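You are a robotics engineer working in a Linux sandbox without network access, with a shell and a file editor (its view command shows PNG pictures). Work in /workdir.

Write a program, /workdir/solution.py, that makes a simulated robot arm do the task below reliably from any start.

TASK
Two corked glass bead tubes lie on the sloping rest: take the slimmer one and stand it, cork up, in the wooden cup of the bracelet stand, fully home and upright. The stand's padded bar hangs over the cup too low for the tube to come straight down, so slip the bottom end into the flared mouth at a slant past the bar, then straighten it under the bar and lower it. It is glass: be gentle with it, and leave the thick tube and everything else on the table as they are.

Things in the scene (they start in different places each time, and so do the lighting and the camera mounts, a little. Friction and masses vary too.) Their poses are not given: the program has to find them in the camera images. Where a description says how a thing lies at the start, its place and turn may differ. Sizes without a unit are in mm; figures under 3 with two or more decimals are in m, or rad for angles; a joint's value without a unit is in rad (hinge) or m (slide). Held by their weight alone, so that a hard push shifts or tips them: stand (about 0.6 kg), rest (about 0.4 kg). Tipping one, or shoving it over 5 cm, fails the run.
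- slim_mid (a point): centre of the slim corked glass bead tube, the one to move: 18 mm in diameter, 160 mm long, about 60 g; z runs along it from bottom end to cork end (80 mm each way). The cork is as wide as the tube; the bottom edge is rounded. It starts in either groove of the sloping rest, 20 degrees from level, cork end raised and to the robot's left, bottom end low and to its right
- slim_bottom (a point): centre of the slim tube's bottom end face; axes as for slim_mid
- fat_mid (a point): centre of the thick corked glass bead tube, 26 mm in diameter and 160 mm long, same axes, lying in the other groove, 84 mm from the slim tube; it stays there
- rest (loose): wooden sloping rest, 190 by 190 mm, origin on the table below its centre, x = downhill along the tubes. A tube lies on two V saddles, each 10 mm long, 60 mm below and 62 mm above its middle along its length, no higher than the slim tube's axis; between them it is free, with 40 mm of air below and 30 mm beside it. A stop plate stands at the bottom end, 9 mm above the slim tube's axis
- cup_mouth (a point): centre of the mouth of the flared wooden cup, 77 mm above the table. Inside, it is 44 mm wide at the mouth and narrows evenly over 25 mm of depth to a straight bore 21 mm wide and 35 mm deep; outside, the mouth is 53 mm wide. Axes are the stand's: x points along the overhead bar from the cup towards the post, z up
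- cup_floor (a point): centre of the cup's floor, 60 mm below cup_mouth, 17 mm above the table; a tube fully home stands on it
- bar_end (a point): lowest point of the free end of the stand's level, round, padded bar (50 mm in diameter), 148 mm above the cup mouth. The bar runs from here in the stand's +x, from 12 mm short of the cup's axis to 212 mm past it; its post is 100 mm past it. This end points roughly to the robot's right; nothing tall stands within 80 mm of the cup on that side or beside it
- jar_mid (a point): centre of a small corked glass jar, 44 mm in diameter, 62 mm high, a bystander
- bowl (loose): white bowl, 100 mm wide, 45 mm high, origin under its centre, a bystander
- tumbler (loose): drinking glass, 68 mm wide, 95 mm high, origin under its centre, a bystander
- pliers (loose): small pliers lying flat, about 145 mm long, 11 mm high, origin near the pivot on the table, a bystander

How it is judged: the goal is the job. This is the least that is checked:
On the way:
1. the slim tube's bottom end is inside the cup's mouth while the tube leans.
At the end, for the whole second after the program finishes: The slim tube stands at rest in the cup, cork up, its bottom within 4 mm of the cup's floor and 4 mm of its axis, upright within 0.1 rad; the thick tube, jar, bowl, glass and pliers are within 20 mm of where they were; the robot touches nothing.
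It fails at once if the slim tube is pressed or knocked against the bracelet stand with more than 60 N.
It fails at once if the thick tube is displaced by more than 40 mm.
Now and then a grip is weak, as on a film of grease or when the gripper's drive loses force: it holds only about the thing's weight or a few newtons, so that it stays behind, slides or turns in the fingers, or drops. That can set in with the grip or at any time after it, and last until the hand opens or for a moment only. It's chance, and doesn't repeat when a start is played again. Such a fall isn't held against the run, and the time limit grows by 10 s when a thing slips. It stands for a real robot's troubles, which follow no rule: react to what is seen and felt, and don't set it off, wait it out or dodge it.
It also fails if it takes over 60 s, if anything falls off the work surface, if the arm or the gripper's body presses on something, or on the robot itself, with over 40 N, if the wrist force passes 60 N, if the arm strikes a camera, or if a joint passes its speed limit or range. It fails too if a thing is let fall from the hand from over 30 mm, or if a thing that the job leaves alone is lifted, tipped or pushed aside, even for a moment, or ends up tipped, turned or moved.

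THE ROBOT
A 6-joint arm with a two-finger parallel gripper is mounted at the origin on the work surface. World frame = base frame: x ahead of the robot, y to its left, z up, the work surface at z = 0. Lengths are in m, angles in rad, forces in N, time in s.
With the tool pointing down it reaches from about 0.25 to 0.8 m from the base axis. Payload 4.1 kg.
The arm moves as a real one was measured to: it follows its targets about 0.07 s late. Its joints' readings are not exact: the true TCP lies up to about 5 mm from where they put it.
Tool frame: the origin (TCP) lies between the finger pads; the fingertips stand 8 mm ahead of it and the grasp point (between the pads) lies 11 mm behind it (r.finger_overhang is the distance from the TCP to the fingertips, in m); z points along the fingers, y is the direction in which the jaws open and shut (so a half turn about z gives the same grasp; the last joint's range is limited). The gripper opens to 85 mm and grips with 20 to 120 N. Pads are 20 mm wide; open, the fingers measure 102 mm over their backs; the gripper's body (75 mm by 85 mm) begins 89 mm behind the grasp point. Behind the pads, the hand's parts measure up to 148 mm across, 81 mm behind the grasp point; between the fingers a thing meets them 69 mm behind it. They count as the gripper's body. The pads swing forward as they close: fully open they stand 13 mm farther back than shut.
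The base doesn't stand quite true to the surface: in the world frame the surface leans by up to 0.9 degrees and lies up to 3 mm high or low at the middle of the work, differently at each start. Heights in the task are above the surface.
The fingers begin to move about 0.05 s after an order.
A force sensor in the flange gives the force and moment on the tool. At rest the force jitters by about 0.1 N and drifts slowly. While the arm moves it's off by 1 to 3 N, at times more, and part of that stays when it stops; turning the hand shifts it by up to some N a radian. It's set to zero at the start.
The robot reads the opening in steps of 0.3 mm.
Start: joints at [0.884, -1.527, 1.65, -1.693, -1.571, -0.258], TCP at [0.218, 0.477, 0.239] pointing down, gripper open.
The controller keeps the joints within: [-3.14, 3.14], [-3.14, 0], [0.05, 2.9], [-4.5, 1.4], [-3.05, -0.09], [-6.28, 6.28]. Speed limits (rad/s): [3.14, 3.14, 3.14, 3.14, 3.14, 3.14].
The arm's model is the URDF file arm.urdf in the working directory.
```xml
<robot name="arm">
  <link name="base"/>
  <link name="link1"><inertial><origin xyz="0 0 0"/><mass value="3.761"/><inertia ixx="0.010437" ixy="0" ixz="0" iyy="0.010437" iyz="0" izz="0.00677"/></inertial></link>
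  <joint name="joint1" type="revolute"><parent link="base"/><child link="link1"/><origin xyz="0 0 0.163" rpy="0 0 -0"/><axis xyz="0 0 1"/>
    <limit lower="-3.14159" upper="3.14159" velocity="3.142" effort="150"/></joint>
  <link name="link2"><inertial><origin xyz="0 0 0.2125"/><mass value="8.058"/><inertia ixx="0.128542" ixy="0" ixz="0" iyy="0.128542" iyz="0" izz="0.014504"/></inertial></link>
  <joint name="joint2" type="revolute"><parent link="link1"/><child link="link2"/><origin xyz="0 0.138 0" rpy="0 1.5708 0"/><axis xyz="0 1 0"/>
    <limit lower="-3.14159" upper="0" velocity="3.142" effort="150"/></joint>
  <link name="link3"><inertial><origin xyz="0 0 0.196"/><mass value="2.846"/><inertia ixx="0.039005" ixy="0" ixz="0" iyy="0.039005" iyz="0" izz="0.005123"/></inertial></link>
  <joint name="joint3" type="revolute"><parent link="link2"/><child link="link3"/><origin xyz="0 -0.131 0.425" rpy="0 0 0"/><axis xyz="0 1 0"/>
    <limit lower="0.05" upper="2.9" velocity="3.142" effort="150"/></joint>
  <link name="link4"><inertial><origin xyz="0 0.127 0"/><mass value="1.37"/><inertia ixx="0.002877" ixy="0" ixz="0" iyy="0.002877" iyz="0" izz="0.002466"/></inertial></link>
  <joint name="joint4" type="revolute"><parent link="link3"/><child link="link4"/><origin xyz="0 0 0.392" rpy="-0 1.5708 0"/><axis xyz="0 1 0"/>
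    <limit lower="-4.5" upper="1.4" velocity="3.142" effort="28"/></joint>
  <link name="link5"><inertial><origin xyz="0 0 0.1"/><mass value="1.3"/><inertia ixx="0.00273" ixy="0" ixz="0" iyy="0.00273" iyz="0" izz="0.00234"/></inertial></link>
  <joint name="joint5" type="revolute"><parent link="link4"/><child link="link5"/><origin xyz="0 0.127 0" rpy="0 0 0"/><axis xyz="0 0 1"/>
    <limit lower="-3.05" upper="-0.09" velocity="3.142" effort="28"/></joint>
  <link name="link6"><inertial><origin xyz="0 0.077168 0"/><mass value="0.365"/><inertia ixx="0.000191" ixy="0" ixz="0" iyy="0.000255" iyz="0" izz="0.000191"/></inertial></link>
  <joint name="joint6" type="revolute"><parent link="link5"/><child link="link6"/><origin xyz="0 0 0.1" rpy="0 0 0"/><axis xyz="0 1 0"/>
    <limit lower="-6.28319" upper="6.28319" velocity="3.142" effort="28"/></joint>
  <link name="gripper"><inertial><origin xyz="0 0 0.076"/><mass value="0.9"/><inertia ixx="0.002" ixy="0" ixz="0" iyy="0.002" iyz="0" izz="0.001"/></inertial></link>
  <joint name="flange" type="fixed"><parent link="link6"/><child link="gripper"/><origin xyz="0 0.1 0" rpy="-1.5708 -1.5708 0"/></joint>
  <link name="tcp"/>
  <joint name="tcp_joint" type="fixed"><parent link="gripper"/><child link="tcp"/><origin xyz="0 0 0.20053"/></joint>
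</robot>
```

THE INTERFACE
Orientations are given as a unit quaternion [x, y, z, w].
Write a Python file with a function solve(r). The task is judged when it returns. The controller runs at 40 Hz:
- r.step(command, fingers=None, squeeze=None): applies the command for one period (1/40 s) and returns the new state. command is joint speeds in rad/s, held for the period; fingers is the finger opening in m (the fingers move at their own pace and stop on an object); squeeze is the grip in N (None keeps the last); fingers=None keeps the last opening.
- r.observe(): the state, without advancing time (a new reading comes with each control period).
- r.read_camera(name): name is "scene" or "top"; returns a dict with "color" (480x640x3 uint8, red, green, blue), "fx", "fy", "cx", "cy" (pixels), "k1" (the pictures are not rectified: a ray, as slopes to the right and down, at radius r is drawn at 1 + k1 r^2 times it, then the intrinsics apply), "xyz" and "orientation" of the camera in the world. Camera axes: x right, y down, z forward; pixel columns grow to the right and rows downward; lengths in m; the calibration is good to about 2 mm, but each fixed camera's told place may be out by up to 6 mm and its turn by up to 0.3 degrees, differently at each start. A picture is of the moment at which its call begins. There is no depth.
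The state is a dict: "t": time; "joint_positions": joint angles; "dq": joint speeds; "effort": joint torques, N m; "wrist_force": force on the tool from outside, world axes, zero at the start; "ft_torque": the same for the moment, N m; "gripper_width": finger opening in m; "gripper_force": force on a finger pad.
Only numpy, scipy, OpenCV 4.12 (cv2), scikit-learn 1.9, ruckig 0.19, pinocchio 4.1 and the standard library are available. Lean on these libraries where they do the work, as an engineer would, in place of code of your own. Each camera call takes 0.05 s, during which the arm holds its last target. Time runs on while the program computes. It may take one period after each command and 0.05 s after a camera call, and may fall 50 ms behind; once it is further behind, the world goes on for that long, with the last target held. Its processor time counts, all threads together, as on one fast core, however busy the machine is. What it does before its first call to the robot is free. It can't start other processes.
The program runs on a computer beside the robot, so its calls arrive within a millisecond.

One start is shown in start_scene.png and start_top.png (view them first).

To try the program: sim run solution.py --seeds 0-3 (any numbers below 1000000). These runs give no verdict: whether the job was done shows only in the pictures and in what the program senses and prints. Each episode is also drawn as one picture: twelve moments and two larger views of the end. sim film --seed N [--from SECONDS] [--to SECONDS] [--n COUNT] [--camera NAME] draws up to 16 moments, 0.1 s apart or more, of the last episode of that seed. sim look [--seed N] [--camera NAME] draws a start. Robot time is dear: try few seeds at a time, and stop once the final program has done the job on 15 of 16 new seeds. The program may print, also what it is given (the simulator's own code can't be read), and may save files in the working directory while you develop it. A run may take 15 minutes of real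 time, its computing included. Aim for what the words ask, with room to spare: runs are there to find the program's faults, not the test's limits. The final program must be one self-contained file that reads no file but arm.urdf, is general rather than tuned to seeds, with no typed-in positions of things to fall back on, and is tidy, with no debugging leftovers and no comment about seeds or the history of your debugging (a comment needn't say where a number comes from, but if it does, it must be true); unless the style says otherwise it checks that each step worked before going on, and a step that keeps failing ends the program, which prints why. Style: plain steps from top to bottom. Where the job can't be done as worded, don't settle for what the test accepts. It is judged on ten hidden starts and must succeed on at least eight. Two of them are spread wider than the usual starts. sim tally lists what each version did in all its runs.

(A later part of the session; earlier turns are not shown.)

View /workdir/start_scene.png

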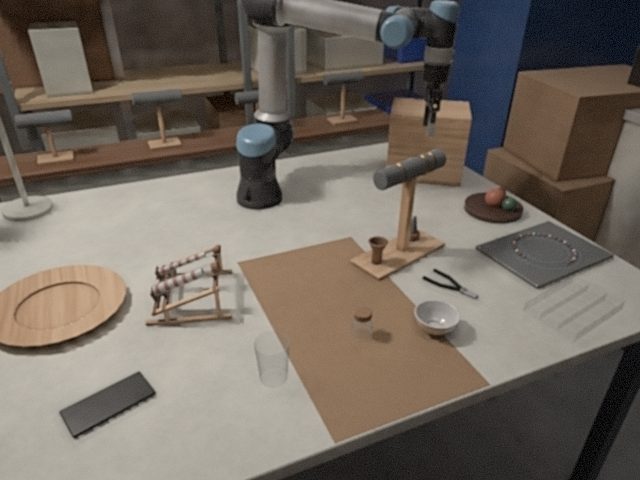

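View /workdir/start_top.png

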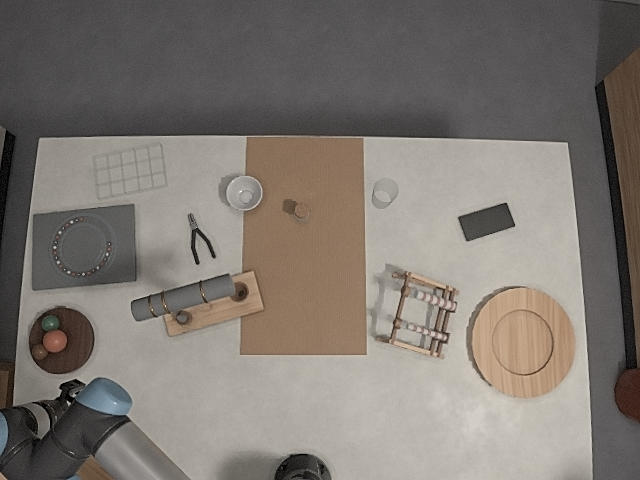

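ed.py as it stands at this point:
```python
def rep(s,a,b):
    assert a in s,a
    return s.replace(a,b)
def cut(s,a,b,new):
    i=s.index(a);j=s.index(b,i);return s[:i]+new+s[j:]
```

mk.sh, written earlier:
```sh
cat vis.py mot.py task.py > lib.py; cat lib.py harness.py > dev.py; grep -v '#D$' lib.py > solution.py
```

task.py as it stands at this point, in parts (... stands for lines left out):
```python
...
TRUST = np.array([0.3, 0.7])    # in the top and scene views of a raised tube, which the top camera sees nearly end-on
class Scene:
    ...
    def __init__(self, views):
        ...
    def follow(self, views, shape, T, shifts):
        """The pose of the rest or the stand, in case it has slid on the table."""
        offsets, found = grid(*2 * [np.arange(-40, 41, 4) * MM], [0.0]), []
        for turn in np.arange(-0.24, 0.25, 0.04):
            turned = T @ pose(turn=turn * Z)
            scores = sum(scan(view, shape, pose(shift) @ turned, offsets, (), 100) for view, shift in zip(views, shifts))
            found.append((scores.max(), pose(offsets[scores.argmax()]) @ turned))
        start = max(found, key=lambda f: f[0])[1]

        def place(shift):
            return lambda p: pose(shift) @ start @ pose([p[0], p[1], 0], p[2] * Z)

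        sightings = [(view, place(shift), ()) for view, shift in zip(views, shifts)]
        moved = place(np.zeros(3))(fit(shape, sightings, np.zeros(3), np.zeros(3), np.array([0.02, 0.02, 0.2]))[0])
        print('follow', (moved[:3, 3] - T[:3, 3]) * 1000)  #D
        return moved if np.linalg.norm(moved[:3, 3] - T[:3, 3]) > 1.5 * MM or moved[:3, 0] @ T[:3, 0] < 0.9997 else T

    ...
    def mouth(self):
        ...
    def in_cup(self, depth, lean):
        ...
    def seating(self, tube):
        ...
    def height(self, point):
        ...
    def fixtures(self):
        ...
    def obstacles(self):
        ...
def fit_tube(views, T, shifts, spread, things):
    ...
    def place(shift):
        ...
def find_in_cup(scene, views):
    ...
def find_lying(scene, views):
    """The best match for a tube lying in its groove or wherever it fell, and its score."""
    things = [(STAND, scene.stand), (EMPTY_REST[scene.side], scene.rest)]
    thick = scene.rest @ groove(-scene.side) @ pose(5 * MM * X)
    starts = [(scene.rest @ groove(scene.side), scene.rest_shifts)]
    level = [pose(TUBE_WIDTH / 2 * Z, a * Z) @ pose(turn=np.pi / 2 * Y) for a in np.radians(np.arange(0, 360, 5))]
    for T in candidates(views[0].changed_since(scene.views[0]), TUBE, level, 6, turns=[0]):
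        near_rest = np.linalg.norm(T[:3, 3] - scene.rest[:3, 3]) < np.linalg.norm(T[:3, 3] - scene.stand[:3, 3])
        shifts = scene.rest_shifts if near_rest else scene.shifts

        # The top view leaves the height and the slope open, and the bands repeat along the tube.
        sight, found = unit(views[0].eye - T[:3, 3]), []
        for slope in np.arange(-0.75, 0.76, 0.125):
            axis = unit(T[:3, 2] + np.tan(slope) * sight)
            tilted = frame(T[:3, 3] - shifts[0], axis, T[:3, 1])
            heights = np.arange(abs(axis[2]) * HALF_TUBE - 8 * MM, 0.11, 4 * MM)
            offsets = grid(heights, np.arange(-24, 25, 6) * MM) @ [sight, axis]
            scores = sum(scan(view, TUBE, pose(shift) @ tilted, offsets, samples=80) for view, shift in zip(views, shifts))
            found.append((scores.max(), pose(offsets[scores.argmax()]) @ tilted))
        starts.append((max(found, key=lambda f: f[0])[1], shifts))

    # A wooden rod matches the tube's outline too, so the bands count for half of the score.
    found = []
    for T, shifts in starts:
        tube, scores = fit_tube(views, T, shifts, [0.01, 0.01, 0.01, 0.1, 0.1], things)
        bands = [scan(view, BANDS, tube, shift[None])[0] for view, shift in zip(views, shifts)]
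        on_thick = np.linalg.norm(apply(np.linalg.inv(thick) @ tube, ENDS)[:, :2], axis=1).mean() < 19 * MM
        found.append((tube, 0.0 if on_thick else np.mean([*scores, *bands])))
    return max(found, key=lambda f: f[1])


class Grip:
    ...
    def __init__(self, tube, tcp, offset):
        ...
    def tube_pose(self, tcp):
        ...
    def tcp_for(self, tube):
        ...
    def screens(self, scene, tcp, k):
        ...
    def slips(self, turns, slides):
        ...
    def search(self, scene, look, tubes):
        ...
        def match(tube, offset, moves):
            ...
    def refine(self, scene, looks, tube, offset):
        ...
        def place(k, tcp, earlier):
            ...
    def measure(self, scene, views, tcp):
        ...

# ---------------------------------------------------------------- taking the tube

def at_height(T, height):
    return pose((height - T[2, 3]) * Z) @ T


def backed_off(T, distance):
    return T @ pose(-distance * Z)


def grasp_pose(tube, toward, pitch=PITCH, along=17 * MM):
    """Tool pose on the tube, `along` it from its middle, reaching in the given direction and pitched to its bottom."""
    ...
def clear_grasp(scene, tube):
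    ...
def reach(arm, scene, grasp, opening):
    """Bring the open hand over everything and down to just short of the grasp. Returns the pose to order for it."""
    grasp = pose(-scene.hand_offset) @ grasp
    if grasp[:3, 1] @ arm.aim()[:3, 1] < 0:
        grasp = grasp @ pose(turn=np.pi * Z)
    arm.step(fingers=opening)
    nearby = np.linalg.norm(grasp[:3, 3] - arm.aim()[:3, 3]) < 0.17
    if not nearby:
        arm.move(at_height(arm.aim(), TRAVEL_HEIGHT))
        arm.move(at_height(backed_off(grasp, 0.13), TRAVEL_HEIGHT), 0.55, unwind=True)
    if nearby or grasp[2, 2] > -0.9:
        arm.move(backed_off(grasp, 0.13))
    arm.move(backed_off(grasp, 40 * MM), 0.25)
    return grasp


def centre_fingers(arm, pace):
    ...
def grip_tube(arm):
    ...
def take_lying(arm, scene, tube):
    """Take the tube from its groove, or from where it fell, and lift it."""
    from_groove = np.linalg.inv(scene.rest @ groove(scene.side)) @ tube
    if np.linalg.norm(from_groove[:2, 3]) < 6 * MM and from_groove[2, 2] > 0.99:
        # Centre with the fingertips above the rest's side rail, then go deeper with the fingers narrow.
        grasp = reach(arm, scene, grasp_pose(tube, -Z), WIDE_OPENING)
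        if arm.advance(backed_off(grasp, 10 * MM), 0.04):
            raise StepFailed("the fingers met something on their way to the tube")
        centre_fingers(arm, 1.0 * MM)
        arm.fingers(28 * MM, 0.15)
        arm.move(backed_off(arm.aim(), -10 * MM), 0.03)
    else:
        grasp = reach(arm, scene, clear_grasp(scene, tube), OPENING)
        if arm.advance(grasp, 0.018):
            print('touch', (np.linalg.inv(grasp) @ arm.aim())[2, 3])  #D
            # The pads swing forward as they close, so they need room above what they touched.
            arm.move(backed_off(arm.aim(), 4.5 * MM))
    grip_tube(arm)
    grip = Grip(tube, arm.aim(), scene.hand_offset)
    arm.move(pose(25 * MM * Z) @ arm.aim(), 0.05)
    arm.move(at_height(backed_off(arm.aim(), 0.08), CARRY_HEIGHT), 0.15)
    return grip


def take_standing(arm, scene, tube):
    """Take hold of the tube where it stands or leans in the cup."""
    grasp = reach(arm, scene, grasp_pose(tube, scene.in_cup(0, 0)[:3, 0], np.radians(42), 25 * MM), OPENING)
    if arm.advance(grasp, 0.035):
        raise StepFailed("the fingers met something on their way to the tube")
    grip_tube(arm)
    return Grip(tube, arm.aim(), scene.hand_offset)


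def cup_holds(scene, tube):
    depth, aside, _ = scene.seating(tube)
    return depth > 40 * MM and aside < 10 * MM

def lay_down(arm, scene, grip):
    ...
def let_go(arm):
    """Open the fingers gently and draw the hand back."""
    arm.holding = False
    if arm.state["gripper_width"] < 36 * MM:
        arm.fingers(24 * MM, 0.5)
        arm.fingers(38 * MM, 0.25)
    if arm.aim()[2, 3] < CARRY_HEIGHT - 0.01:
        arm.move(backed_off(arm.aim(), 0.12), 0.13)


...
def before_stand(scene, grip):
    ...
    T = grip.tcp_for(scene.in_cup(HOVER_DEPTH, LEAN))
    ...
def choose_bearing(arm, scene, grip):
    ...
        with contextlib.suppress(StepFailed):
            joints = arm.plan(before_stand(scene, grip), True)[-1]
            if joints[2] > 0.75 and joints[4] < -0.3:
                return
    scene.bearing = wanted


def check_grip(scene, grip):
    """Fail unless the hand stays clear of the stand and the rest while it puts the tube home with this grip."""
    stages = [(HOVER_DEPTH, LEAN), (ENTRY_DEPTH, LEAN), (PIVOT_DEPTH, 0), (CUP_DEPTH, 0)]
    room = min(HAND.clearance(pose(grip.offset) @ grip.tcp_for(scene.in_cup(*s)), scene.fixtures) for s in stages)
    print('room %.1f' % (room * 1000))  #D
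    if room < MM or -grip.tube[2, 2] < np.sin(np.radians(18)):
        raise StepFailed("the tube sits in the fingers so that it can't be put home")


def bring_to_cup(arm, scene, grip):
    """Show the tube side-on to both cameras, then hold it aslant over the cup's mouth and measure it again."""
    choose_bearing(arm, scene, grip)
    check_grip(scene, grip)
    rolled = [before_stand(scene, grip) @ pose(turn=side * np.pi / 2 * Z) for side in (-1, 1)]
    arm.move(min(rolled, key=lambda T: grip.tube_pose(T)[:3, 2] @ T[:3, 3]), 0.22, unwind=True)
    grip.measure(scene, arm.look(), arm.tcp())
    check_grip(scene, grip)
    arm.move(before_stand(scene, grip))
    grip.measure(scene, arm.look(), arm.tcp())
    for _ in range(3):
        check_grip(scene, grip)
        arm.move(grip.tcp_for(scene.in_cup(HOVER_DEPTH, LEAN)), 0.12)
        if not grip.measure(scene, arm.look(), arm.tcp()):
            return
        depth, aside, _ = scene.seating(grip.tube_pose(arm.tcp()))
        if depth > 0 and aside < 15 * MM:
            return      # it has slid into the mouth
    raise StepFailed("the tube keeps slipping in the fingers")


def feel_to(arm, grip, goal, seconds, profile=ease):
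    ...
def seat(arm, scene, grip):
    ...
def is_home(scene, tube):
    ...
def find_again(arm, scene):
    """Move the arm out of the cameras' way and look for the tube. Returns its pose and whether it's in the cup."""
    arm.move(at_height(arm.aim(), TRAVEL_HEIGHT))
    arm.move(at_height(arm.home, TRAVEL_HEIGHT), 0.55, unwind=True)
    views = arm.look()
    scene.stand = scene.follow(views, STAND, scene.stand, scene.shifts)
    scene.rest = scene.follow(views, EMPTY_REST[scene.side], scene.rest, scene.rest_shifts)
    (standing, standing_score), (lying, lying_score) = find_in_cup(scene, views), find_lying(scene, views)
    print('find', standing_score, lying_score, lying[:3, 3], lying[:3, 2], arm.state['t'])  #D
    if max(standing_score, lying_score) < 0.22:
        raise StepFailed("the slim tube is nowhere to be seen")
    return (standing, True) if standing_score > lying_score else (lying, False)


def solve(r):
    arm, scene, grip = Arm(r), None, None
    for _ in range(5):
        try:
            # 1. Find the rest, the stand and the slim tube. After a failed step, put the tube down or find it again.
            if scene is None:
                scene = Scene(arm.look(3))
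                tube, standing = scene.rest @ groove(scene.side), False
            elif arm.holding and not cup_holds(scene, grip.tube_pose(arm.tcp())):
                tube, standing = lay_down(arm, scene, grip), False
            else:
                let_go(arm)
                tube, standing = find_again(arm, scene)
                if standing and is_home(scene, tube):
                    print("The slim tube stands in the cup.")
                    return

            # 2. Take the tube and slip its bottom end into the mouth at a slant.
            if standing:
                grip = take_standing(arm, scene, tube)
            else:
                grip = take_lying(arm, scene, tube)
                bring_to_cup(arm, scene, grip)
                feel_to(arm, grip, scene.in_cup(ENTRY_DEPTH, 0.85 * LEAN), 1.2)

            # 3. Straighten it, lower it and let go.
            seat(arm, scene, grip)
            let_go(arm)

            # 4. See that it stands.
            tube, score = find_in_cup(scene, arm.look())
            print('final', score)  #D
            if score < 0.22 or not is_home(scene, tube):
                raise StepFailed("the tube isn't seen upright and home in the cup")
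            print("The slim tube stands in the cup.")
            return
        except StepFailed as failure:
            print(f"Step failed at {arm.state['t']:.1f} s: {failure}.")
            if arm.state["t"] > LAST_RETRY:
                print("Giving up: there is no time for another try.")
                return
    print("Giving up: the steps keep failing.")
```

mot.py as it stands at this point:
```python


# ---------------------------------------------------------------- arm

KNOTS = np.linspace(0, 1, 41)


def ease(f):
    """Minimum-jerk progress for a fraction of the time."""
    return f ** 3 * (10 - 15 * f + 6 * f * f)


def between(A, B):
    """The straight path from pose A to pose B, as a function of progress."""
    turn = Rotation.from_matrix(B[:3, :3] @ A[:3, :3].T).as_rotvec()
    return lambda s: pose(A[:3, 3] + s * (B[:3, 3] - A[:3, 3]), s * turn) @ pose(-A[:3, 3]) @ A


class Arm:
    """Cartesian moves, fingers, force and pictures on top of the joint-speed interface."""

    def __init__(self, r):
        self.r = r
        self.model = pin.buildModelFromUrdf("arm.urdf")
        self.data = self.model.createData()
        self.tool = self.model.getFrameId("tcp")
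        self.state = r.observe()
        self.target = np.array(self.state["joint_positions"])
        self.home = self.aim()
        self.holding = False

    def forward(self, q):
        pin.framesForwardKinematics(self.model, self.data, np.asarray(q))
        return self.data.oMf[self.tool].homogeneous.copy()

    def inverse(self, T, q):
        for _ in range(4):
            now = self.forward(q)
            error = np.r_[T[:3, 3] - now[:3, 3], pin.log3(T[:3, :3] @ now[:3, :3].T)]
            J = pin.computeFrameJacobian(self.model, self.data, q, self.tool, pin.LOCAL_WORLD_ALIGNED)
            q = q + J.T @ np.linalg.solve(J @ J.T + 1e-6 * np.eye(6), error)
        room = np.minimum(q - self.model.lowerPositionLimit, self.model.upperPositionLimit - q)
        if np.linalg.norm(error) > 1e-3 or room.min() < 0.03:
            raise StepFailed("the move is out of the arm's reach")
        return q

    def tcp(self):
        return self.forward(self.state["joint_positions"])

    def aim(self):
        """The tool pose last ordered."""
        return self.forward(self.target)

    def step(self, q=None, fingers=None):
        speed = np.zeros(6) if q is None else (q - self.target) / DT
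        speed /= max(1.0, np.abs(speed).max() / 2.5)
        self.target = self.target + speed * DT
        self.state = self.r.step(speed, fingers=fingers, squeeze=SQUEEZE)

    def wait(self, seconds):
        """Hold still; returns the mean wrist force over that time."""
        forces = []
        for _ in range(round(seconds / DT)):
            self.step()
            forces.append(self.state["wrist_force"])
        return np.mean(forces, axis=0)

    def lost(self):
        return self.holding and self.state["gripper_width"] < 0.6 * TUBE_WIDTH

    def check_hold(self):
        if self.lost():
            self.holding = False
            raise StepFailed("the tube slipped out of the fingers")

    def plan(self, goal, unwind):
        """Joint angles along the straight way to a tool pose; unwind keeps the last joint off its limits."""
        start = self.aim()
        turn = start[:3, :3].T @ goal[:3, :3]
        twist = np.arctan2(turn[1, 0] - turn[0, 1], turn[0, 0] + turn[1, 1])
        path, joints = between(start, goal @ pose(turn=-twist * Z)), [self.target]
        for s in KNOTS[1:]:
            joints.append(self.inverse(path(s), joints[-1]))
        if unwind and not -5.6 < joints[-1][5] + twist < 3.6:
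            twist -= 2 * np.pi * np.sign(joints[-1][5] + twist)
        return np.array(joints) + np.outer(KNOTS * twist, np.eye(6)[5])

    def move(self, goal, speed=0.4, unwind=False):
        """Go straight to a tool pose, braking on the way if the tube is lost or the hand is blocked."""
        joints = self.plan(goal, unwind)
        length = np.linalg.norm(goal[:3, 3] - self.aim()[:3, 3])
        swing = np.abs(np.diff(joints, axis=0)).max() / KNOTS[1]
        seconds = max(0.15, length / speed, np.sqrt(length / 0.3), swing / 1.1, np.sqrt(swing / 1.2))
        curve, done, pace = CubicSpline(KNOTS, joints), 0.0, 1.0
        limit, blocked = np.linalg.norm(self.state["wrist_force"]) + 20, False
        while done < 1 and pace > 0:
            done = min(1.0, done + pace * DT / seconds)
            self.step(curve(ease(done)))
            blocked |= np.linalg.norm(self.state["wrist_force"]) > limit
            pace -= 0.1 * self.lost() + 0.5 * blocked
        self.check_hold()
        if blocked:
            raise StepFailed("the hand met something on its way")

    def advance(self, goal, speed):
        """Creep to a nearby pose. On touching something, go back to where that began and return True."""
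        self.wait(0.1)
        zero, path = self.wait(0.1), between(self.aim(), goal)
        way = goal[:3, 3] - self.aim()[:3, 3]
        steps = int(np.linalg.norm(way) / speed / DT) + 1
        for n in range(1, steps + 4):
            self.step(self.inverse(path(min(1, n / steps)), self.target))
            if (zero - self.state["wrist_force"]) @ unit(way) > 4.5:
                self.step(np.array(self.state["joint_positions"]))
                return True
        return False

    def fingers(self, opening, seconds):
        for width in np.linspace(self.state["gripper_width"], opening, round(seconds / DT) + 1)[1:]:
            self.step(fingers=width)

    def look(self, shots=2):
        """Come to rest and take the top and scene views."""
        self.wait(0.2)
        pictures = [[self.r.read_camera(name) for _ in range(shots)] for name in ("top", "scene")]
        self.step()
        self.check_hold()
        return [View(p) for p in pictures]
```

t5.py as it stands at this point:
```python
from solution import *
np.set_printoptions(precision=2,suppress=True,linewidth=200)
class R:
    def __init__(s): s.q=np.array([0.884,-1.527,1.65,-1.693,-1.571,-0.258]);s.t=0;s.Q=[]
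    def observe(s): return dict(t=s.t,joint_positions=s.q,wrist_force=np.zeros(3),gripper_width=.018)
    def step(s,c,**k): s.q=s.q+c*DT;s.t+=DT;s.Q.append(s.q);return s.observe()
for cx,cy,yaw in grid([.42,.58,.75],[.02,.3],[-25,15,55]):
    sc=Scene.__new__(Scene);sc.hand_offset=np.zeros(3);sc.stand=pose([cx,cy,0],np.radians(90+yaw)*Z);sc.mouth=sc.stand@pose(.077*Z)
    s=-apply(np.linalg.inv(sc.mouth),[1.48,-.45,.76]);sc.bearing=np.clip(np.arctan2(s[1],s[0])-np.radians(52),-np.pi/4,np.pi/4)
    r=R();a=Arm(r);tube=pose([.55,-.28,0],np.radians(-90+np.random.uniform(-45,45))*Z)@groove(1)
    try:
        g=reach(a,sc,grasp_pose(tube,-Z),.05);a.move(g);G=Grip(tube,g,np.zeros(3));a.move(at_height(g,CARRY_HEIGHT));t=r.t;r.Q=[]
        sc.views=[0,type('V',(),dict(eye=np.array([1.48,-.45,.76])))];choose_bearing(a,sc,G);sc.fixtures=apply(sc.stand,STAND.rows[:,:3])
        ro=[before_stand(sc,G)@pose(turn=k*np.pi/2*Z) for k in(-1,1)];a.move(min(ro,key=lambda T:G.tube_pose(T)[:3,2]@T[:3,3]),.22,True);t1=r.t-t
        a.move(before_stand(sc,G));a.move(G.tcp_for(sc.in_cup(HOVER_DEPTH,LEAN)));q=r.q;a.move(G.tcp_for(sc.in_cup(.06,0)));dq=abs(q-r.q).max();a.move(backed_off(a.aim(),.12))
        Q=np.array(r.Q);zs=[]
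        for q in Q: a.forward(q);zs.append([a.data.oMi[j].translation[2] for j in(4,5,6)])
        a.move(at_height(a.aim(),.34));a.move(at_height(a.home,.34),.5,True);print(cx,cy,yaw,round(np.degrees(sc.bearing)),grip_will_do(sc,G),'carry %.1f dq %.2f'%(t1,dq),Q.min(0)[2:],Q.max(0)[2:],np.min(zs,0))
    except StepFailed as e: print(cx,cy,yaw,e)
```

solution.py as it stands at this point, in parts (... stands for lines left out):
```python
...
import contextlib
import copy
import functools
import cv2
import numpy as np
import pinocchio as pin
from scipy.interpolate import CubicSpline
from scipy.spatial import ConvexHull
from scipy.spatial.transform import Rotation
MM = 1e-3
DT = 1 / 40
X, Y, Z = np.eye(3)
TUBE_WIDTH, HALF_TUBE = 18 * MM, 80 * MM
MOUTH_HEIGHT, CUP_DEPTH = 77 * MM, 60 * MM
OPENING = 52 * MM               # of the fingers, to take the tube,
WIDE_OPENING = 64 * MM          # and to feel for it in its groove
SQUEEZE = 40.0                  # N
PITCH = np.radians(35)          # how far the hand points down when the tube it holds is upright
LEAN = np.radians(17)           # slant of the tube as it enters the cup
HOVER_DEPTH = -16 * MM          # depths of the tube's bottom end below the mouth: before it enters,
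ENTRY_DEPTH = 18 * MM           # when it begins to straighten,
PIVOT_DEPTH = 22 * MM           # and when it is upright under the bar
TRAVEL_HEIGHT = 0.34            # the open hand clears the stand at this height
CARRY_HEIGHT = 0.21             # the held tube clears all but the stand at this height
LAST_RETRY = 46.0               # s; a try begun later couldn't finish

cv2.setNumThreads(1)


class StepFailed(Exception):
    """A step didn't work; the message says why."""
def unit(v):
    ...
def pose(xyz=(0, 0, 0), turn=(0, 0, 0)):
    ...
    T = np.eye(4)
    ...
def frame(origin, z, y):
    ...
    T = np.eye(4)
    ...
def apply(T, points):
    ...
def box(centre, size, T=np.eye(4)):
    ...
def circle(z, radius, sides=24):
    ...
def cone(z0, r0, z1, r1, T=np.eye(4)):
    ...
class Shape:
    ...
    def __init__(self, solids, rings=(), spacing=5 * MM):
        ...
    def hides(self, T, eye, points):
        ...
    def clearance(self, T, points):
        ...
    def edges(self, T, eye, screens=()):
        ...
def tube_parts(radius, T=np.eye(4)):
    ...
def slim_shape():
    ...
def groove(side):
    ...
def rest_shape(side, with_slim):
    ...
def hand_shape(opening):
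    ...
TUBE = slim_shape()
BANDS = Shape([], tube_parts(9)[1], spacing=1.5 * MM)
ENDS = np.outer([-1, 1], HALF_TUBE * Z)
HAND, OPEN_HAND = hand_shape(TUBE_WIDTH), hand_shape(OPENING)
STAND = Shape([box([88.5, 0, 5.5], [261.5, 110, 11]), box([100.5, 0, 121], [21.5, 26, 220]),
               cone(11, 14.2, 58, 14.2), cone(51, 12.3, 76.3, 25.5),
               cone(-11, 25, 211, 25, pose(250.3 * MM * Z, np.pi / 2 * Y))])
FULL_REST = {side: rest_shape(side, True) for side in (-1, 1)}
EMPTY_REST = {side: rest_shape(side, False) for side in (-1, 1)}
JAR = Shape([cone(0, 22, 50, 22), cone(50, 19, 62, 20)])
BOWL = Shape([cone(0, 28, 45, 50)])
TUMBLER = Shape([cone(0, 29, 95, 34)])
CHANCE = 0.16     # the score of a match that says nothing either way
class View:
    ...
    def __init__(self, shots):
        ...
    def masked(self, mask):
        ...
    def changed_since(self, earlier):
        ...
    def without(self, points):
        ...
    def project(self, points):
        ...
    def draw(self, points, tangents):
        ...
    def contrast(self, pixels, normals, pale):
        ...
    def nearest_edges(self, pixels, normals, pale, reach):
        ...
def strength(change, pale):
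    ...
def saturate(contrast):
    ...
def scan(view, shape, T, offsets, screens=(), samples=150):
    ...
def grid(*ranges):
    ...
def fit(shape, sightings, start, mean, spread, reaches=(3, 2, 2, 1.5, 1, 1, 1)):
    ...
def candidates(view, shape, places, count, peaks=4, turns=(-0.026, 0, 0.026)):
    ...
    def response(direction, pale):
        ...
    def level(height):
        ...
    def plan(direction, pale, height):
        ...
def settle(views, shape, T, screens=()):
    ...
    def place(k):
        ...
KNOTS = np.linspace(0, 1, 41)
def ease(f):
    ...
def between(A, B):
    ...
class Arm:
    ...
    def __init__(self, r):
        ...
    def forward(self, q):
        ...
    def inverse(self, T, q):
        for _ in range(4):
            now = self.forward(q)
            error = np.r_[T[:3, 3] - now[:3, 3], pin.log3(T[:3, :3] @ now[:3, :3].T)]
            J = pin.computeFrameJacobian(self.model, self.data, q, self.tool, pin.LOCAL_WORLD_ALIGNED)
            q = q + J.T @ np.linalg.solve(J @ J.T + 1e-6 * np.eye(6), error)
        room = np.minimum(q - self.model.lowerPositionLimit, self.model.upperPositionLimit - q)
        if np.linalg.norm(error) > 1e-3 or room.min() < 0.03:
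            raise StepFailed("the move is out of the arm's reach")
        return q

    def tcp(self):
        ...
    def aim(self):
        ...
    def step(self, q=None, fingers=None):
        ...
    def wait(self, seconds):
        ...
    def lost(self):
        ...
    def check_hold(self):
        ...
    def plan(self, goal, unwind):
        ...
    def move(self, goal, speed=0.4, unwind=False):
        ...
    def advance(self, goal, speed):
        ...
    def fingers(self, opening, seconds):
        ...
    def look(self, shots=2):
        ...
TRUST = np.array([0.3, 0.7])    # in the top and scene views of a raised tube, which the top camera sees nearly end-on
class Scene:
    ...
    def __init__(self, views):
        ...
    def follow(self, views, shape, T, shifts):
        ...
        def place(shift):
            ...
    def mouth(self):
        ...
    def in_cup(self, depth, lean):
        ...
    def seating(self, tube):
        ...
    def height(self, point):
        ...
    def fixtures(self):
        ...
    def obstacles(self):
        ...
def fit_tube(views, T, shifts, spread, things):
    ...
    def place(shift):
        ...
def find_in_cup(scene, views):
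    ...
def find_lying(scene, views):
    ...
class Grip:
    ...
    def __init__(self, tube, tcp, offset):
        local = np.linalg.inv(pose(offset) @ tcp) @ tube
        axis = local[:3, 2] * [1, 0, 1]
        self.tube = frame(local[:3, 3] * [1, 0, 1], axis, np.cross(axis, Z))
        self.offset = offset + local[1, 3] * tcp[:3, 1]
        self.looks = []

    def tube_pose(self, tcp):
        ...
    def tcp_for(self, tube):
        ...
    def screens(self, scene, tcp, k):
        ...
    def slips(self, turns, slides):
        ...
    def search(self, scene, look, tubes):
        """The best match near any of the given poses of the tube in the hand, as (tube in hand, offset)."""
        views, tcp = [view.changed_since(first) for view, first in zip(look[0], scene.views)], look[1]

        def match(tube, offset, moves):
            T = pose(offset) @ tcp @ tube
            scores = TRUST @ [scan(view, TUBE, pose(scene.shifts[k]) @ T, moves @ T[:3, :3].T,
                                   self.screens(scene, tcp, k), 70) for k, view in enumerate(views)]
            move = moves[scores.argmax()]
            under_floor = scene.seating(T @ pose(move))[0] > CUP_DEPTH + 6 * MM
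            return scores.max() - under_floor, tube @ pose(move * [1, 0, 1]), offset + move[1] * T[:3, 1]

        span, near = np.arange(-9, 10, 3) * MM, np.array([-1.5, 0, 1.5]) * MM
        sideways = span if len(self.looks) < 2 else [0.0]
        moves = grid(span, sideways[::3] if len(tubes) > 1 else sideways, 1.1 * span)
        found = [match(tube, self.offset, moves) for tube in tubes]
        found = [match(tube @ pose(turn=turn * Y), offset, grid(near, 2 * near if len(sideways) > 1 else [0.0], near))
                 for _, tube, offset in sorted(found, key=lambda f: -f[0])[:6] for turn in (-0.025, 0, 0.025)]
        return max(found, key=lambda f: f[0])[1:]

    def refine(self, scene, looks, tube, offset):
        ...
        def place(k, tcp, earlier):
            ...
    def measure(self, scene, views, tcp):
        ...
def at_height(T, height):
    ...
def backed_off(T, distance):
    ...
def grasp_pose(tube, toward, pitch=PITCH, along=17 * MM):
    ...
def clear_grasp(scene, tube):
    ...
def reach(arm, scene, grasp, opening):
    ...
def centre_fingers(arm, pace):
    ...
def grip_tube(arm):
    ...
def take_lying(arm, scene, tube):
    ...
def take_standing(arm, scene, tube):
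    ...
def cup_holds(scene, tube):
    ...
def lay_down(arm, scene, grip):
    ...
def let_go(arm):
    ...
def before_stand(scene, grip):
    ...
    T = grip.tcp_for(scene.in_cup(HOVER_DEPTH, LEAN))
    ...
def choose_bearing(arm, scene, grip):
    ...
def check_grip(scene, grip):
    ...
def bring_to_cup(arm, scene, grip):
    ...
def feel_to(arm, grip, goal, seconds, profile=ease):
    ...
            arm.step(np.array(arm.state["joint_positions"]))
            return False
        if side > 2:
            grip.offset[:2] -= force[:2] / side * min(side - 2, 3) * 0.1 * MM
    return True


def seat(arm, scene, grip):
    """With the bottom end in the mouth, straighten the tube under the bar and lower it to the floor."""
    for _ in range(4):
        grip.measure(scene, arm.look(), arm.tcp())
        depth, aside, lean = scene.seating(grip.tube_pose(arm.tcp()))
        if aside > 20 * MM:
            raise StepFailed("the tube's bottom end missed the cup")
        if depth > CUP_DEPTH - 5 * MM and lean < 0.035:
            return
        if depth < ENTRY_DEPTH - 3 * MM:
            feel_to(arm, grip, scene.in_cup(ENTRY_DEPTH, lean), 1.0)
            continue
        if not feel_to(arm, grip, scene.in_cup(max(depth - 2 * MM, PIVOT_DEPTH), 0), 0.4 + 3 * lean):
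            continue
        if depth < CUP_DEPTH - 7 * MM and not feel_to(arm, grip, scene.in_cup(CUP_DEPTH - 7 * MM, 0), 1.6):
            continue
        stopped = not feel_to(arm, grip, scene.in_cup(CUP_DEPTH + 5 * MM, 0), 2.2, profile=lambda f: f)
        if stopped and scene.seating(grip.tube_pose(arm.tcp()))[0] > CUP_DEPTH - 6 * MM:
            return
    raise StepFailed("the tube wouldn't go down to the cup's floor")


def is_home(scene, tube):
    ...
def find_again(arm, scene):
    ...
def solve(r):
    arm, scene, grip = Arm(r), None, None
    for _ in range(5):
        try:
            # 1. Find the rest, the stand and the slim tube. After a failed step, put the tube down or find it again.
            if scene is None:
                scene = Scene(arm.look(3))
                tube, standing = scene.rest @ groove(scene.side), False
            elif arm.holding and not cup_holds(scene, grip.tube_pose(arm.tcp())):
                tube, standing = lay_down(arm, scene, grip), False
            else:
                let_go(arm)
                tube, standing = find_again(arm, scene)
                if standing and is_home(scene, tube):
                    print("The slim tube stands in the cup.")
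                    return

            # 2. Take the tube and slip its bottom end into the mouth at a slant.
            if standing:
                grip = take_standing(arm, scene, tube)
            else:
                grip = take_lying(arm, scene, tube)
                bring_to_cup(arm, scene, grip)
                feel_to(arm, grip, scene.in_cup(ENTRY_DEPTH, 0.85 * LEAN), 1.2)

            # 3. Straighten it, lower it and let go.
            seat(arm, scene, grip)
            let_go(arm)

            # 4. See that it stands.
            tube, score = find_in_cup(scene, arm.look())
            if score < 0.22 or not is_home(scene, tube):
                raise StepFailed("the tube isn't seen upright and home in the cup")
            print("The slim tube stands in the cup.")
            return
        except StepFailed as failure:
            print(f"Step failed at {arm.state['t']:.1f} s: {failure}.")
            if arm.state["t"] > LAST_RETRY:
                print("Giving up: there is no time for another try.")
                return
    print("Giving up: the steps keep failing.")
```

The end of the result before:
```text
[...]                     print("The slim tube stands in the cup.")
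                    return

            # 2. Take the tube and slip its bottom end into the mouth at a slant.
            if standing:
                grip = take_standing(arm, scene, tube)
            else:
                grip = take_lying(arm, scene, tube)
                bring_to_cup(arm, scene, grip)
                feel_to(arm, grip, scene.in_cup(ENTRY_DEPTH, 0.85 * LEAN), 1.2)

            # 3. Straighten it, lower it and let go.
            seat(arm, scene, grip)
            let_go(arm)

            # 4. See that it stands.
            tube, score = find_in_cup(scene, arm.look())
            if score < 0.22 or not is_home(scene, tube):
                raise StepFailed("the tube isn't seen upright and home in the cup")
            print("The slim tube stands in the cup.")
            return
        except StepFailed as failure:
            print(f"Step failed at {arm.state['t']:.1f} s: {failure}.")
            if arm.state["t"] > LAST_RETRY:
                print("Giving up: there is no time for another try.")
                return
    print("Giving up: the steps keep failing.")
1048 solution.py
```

```bash
cd /workdir; python3 - <<'E'
from ed import *
s=open('task.py').read()
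s=rep(s,"def backed_off",'''def overhead(T):
    """The tool pose above T at travelling height, with half of its tilt taken out to spare the arm's reach."""
    return at_height(frame(T[:3, 3], T[:3, 2] - Z, T[:3, 1]), TRAVEL_HEIGHT)


def backed_off''')
s=s.replace("at_height(arm.aim(), TRAVEL_HEIGHT)","overhead(arm.aim())").replace("at_height(backed_off(grasp, 0.13), TRAVEL_HEIGHT)","overhead(backed_off(grasp, 0.13))").replace("at_height(arm.home, TRAVEL_HEIGHT)","overhead(arm.home)")
s=rep(s,'''    if arm.aim()[2, 3] < CARRY_HEIGHT - 0.01:
        arm.move(backed_off''','''    if not arm.withdrawn and arm.aim()[2, 3] < CARRY_HEIGHT - 0.01:
        arm.withdrawn = True
        arm.move(backed_off''')
s=rep(s,"    arm.step(fingers=opening)\n","    arm.step(fingers=opening)\n    arm.withdrawn = False\n")
s=rep(s,'''    grip = Grip(tube, arm.aim(), scene.hand_offset)
    arm.move(pose(25 * MM * Z) @ arm.aim(), 0.05)
    arm.move(at_height(backed_off(arm.aim(), 0.08), CARRY_HEIGHT), 0.15)
    return grip
''','''    return Grip(tube, arm.aim(), scene.hand_offset)


def lift(arm):
    arm.move(pose(25 * MM * Z) @ arm.aim(), 0.05)
    arm.move(at_height(backed_off(arm.aim(), 0.08), CARRY_HEIGHT), 0.15)
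''')
s=rep(s,"Take the tube from its groove, or from where it fell, and lift it.","Take hold of the tube in its groove, or where it fell.")
s=rep(s,"                bring_to_cup(arm","                lift(arm)\n                bring_to_cup(arm")
s=rep(s,"            scores = sum(scan(view, shape, pose(shift) @ turned, offsets, (), 100) for view","            scores = sum(scan(view, shape, pose(shift) @ turned, offsets, samples=100)\n                         for view")
s=rep(s,"offsets, samples=80) for view","offsets, samples=80)\n                         for view")
open('task.py','w').write(s)
s=open('mot.py').read();s=rep(s,"        self.holding = False\n\n    def forward","        self.holding = False\n        self.withdrawn = True\n\n    def forward");open('mot.py','w').write(s)
s=open('t5.py').read();s=rep(s,"a.move(at_height(a.aim(),.34));a.move(at_height(a.home,.34),.5,True)","a.move(overhead(a.aim()));a.move(overhead(a.home),.5,True);reach(a,sc,grasp_pose(sc.in_cup(.06,0),sc.in_cup(0,0)[:3,0],np.radians(42),.025),.05)");s=rep(s,"grip_will_do","check_grip");open('t5.py','w').write(s)
E
sh mk.sh; python3 t5.py | cut -c1-50; cat dev.py > f_f.py; cat >> f_f.py <<'E'
_h=is_home;_n=[]
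def is_home(*a):
    _n.append(1);return _h(*a) and len(_n)>2
E
sim run f_f.py --seeds 16 | grep -v room
```

```text
seed 16: ran (49.28 s, 5.86 s of it while the program computed)
  peaks (forces smoothed over 0.04 s; joint_speed as a share of its limit): {'wrist_N': 4.85, 'joint_speed': 0.65}
  printed:
    scene [0.485 0.484] 1.0838689111902986 [0.565 0.519] -1 [ 0.453 -0.23  -0.001] [0.604 0.024 0.   ] [-0.238  0.971]
    centre 0.62 gap 6.1
    centre -0.77 gap 0.9
    width 15.8 force 39.3
    measure 0.41 0.41 gap 0.1 False [-4.691 -2.579 -1.913] [-18.624  -0.032  -1.236] [ 0.827  0.004 -0.563]
    measure 0.43 0.41 gap 0.6 False [-5.132 -2.881 -1.944] [-19.146  -0.058  -1.971] [ 0.825  0.002 -0.565]
    measure 0.43 0.42 gap 1.0 False [-5.701 -2.971 -1.758] [-19.847   0.17   -1.713] [ 0.825  0.011 -0.565]
    measure 0.44 0.44 gap 2.1 False [-5.396 -2.618 -1.715] [-19.624   0.077  -2.181] [ 0.826  0.007 -0.564]
    seat 0.017659093322787173 0.0005554965972231862 0.2511073140748486
    contact [-0.137  0.35   4.231] 68 89
    floor 0.061728151571459236
    final 0.40167308758708
    home? 61.1 0.2 0.010
    Step failed at 28.2 s: the tube isn't seen upright and home in the cup.
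    follow [ 0.123 -0.082  0.001]
    follow [-0.597 -0.507  0.002]
    find 0.40871594626703656 0.07778377566256316 [ 0.497 -0.27   0.037] [ 0.821  0.455 -0.344] 32.0417
    home? 61.2 0.3 0.010
    width 15.1 force 39.5
    measure 0.36 0.33 gap 15.9 False [-12.995  -4.515  -1.881] [-20.096  -0.122  18.162] [ 0.775 -0.002 -0.632]
    seat 0.06848436851362018 0.007911563866928841 0.046129912783751593
    floor 0.06511798180730687
    measure 0.34 0.34 gap 15.8 False [-8.645 -4.15  -1.879] [-19.211   0.068  11.08 ] [ 0.778 -0.001 -0.629]
    seat 0.05993698117599219 0.007040702024410211 0.004086378030678113
    final 0.386528058228279
    home? 62.1 0.3 0.053
    The slim tube stands in the cup.
    tag 04093 t 47.475
seed 16 drawn, picture: /workdir/pics/film_41_16.png
1 run
Traceback (most recent call last):
  File "/workdir/t5.py", line 8, in <module>
    sc=Scene.__new__(Scene);sc.hand_offset=np.zeros(3);sc.stand=pose([cx,cy,0],np.radians(90+yaw)*Z);sc.mouth=sc.stand@pose(.077*Z)
                                                                                                     ^^^^^^^^
AttributeError: property 'mouth' of 'Scene' object has no setter
```

```bash
cd /workdir; python3 - <<'E'
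from ed import *
s=open('task.py').read()
s=rep(s,"sideways = span if len(self.looks) < 2 else [0.0]","sideways = [0.0] if scene.hand_offset.any() else span")
s=rep(s,"        self.offset = offset + local[1, 3] * tcp[:3, 1]\n","\n        # Until the offset has been seen, the move that centred the fingers is the best guess at it.\n        self.offset = offset.copy() if offset.any() else local[1, 3] * tcp[:3, 1]\n")
s=rep(s,'''def seat(arm, scene, grip):''','''def enter(arm, scene, grip):
    """Lower the slanting tube's bottom end into the mouth and see where it is."""
    feel_to(arm, grip, scene.in_cup(ENTRY_DEPTH, 0.85 * LEAN), 1.2)
    grip.measure(scene, arm.look(), arm.tcp())


def seat(arm, scene, grip):''')
s=rep(s,'''    for _ in range(4):
        grip.measure(scene, arm.look(), arm.tcp())
''','''    for retry in range(4):
        if retry:
            grip.measure(scene, arm.look(), arm.tcp())
''')
s=rep(s,"        if depth > CUP_DEPTH - 5 * MM and lean < 0.035:","        if depth > CUP_DEPTH - 5 * MM and lean < 0.035:")
s=rep(s,"                feel_to(arm, grip, scene.in_cup(ENTRY_DEPTH, 0.85 * LEAN), 1.2)\n","                enter(arm, scene, grip)\n")
open('task.py','w').write(s)
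s=open('t5.py').read();s=rep(s,"sc.mouth=sc.stand@pose(.077*Z)","sc.up=Z;sc.side=1;sc.rest=pose([.55,-.28,0],-np.pi/2*Z)");s=rep(s,";sc.fixtures=apply(sc.stand,STAND.rows[:,:3])","");open('t5.py','w').write(s)
E
sh mk.sh; python3 t5.py | cut -c1-60; sim run solution.py --seeds 100-107
```

```text
0.42 0.02 -25.0 37 None carry 2.7 dq 0.37 [ 1.35 -1.86 -1.81
0.42 0.02 15.0 -3 None carry 3.0 dq 0.45 [ 1.18 -1.69 -1.83 
0.42 0.02 55.0 -43 None carry 2.3 dq 0.43 [ 1.25 -1.88 -1.81
0.42 0.3 -25.0 26 None carry 2.4 dq 0.57 [ 1.62 -2.1  -1.72 
0.42 0.3 15.0 -14 None carry 2.3 dq 0.71 [ 1.61 -2.1  -1.73 
0.42 0.3 55.0 -45 None carry 2.9 dq 0.61 [ 1.28 -1.86 -1.83 
0.58 0.02 -25.0 33 None carry 2.2 dq 0.40 [ 1.03 -2.07 -1.7 
0.58 0.02 15.0 -7 None carry 2.8 dq 0.54 [ 0.89 -1.82 -1.82 
0.58 0.02 55.0 -45 None carry 2.9 dq 0.53 [ 0.75 -1.67 -1.83
0.58 0.3 -25.0 21 None carry 2.2 dq 0.40 [ 1.64 -2.22 -1.69 
0.58 0.3 15.0 -19 None carry 2.7 dq 0.61 [ 1.42 -2.22 -1.81 
0.58 0.3 55.0 -45 None carry 2.5 dq 0.64 [ 1.22 -1.89 -1.81 
0.75 0.02 -25.0 12 None carry 3.6 dq 0.50 [ 1.01 -1.68 -1.83
0.75 0.02 15.0 -28 None carry 2.6 dq 0.67 [ 0.84 -1.96 -1.78
0.75 0.02 55.0 -69 None carry 1.8 dq 0.64 [ 0.79 -2.11 -1.63
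0.75 0.3 -25.0 15 None carry 2.1 dq 0.29 [ 1.44 -2.26 -1.78 
0.75 0.3 15.0 -25 None carry 2.2 dq 0.41 [ 1.3  -2.26 -1.81 
0.75 0.3 55.0 -61 None carry 2.1 dq 0.63 [ 1.06 -2.12 -1.76 
seed 100: ran (55.83 s, 5.78 s of it while the program computed)
  peaks (forces smoothed over 0.04 s; joint_speed as a share of its limit): {'wrist_N': 15.86, 'joint_speed': 0.65}
  printed:
    Step failed at 24.2 s: the tube wouldn't go down to the cup's floor.
    Step failed at 54.5 s: the tube wouldn't go down to the cup's floor.
    Giving up: there is no time for another try.
seed 101: ran (30.61 s, 3.23 s of it while the program computed)
  peaks (forces smoothed over 0.04 s; joint_speed as a share of its limit): {'wrist_N': 4.13, 'joint_speed': 0.65}
  printed:
    The slim tube stands in the cup.
seed 102: ran (29.18 s, 3.13 s of it while the program computed)
  peaks (forces smoothed over 0.04 s; joint_speed as a share of its limit): {'wrist_N': 6.95, 'joint_speed': 0.65}
  printed:
    The slim tube stands in the cup.
seed 103: ran (28.77 s, 3.1 s of it while the program computed)
  peaks (forces smoothed over 0.04 s; joint_speed as a share of its limit): {'wrist_N': 4.83, 'joint_speed': 0.65}
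  printed:
    The slim tube stands in the cup.
seed 104: ran (29.51 s, 3.08 s of it while the program computed)
  peaks (forces smoothed over 0.04 s; joint_speed as a share of its limit): {'wrist_N': 4.83, 'joint_speed': 0.65}
  printed:
    The slim tube stands in the cup.
seed 105: ran (40.49 s, 6.24 s of it while the program computed)
  peaks (forces smoothed over 0.04 s; joint_speed as a share of its limit): {'wrist_N': 4.63, 'joint_speed': 0.65}
  printed:
    Step failed at 34.4 s: the tube isn't seen upright and home in the cup.
    The slim tube stands in the cup.
seed 106: ran (57.26 s, 8.01 s of it while the program computed)
  peaks (forces smoothed over 0.04 s; joint_speed as a share of its limit): {'wrist_N': 17.3, 'joint_speed': 0.65}
  printed:
    Step failed at 26.7 s: the tube wouldn't go down to the cup's floor.
    Step failed at 56.0 s: the tube wouldn't go down to the cup's floor.
    Giving up: there is no time for another try.
seed 107: ran (30.11 s, 2.93 s of it while the program computed)
  peaks (forces smoothed over 0.04 s; joint_speed as a share of its limit): {'wrist_N': 5.6, 'joint_speed': 0.65}
  printed:
    The slim tube stands in the cup.
seed 100 drawn, picture: /workdir/pics/film_49_100.png
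seed 101 drawn, picture: /workdir/pics/film_49_101.png
seed 102 drawn, picture: /workdir/pics/film_49_102.png
seed 103 drawn, picture: /workdir/pics/film_49_103.png
seed 104 drawn, picture: /workdir/pics/film_49_104.png
seed 105 drawn, picture: /workdir/pics/film_49_105.png
seed 106 drawn, picture: /workdir/pics/film_49_106.png
seed 107 drawn, picture: /workdir/pics/film_49_107.png
8 run
```

```bash
cd /workdir; sed 's/^LAST_RETRY = 46.0/LAST_RETRY = 1.0/' dev.py > dev1.py; for s in 100 105 106; do sim run dev1.py --seeds $s; done
```

View /workdir/pics/film_49_100.png

```text
seed 100: ran (25.55 s, 3.5 s of it while the program computed)
  peaks (forces smoothed over 0.04 s; joint_speed as a share of its limit): {'wrist_N': 15.09, 'joint_speed': 0.65}
  printed:
    scene [0.429 0.464] 1.0790715892683662 [0.52  0.559] 1 [ 0.446 -0.158 -0.001] [0.646 0.158 0.001] [-0.328  0.945]
    centre 0.64 gap 8.1
    centre -0.55 gap 0.9
    width 15.5 force 39.0
    room 14.4
    measure 0.39 0.39 gap 0.0 False [-6.31  -3.134  0.547] [-22.83    0.009  -1.829] [ 0.81  -0.001 -0.587]
    room 18.0
    measure 0.40 0.41 gap 7.3 False [-12.636  -4.541  -2.664] [-18.952  -0.309   8.487] [ 0.821  0.004 -0.571]
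    room 20.2
    measure 0.36 0.35 gap 0.9 False [-12.012  -4.396  -2.851] [-18.412  -0.451   9.26 ] [ 0.834 -0.001 -0.551]
    contact [ 0.666 -1.754  9.504] 33 48
    measure 0.39 0.39 gap 0.5 False [-11.99   -4.39   -2.853] [-18.447  -0.346   9.107] [ 0.83   0.004 -0.557]
    seat 0.008554293765827475 0.0003989387048467126 0.26630783750163667
    contact [-0.516 -0.769  3.502] 10 41
    measure 0.38 0.38 gap 1.6 False [-11.992  -4.512  -3.119] [-18.191  -0.328   9.371] [ 0.833  0.004 -0.553]
    seat 0.008691509144863649 0.0006563257667895999 0.26154416344024567
    contact [-0.407 -0.61   4.355] 11 41
    measure 0.39 0.39 gap 1.4 False [-12.006  -4.609  -2.941] [-18.303  -0.378   9.108] [ 0.83   0.004 -0.558]
    seat 0.008453053334858227 0.0008807439965679799 0.2668490508551071
    contact [-0.435 -0.692  4.551] 11 41
    measure 0.40 0.38 gap 1.5 False [-11.824  -4.896  -3.083] [-18.274  -0.215   8.821] [ 0.825  0.005 -0.565]
    seat 0.008329789079844815 0.0013981918700016994 0.2755684795535689
    contact [-0.61  -0.97   4.497] 11 41
    Step failed at 24.2 s: the tube wouldn't go down to the cup's floor.
    Giving up: there is no time for another try.
    tag 55353 t 24.25
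seed 100 drawn, picture: /workdir/pics/film_50_100.png
1 run
seed 105: ran (29.42 s, 3.15 s of it while the program computed)
  peaks (forces smoothed over 0.04 s; joint_speed as a share of its limit): {'wrist_N': 4.66, 'joint_speed': 0.65}
  printed:
    scene [0.46  0.428] 1.1769861816988938 [0.599 0.578] -1 [ 0.473 -0.316 -0.   ] [0.499 0.227 0.   ] [-0.32   0.947]
    centre 1.20 gap 4.7
    centre -1.09 gap 0.9
    width 15.8 force 39.2
    room 14.1
    measure 0.33 0.33 gap 0.4 False [-4.261 -0.698 -2.689] [-18.486  -0.045   7.873] [ 0.786 -0.005 -0.618]
    room 19.7
    measure 0.40 0.39 gap 1.0 False [-1.157  0.578 -1.785] [-14.928  -0.317   6.039] [ 0.783 -0.001 -0.623]
    room 17.5
    measure 0.38 0.38 gap 0.4 False [-1.903  1.163 -1.637] [-15.337  -0.386   5.426] [ 0.782  0.001 -0.623]
    measure 0.37 0.36 gap 0.6 False [-1.263  1.266 -1.853] [-15.131  -0.3     5.119] [ 0.781  0.001 -0.625]
    seat 0.01790705851464708 0.0007307725371718068 0.25418144479291577
    contact [-1.616 -0.016  4.456] 43 89
    floor 0.058364349771209245
    final 0.40374263291394175
    home? 58.3 0.7 0.015
    The slim tube stands in the cup.
    tag 18397 t 27.675
seed 105 drawn, picture: /workdir/pics/film_51_105.png
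1 run
seed 106: ran (27.55 s, 5.3 s of it while the program computed)
  peaks (forces smoothed over 0.04 s; joint_speed as a share of its limit): {'wrist_N': 16.91, 'joint_speed': 0.65}
  printed:
    scene [0.489 0.475] 1.1399449669423367 [0.597 0.543] 1 [ 0.584 -0.252 -0.002] [0.628 0.176 0.002] [-0.541  0.841]
    centre 1.33 gap 6.1
    centre -1.23 gap 0.9
    width 15.1 force 39.4
    room 14.9
    measure 0.39 0.39 gap 0.0 False [-5.297  0.051  0.273] [-12.853   0.005  -5.607] [ 0.818 -0.002 -0.575]
    room 10.7
    measure 0.37 0.40 gap 1.7 False [-18.607  -0.435   2.101] [-17.309   1.04    6.18 ] [ 0.823 -0.003 -0.569]
    room 18.7
    measure 0.31 0.32 gap 1.2 False [-18.659  -1.237   1.838] [-17.579   1.726   8.727] [ 0.826 -0.007 -0.563]
    contact [-0.004 -1.527 10.846] 32 48
    measure 0.34 0.37 gap 2.0 False [-18.852  -2.486   1.881] [-18.133   1.739   9.741] [ 0.822 -0.002 -0.569]
    seat 0.008451617010686821 0.00038132352571827716 0.2715966401447264
    contact [-0.498 -0.549  4.075] 10 41
    measure 0.33 0.36 gap 2.3 True [-18.879  -3.478   2.263] [-19.504   0.02   11.892] [ 0.817  0.001 -0.576]
    follow [0.025 0.214 0.003]
    seat 0.009961717543843382 0.0024868601142225963 0.2805778112218583
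    contact [-0.369 -0.539  3.917] 11 41
    measure 0.37 0.36 gap 0.4 False [-17.114  -2.749   1.881] [-19.421   0.006  11.556] [ 0.818  0.001 -0.575]
    seat 0.009811015253845104 0.0018352948998020305 0.2798084908439178
    contact [-0.142 -0.702  4.21 ] 11 41
    measure 0.36 0.36 gap 0.2 False [-16.816  -2.75    2.249] [-19.151   0.005  11.856] [ 0.819 -0.002 -0.574]
    seat 0.009413431957095098 0.0021763258677944494 0.2771637443887283
    contact [-0.423 -0.689  4.169] 11 41
    Step failed at 26.2 s: the tube wouldn't go down to the cup's floor.
    Giving up: there is no time for another try.
    tag 36875 t 26.25
seed 106 drawn, picture: /workdir/pics/film_52_106.png
1 run
```

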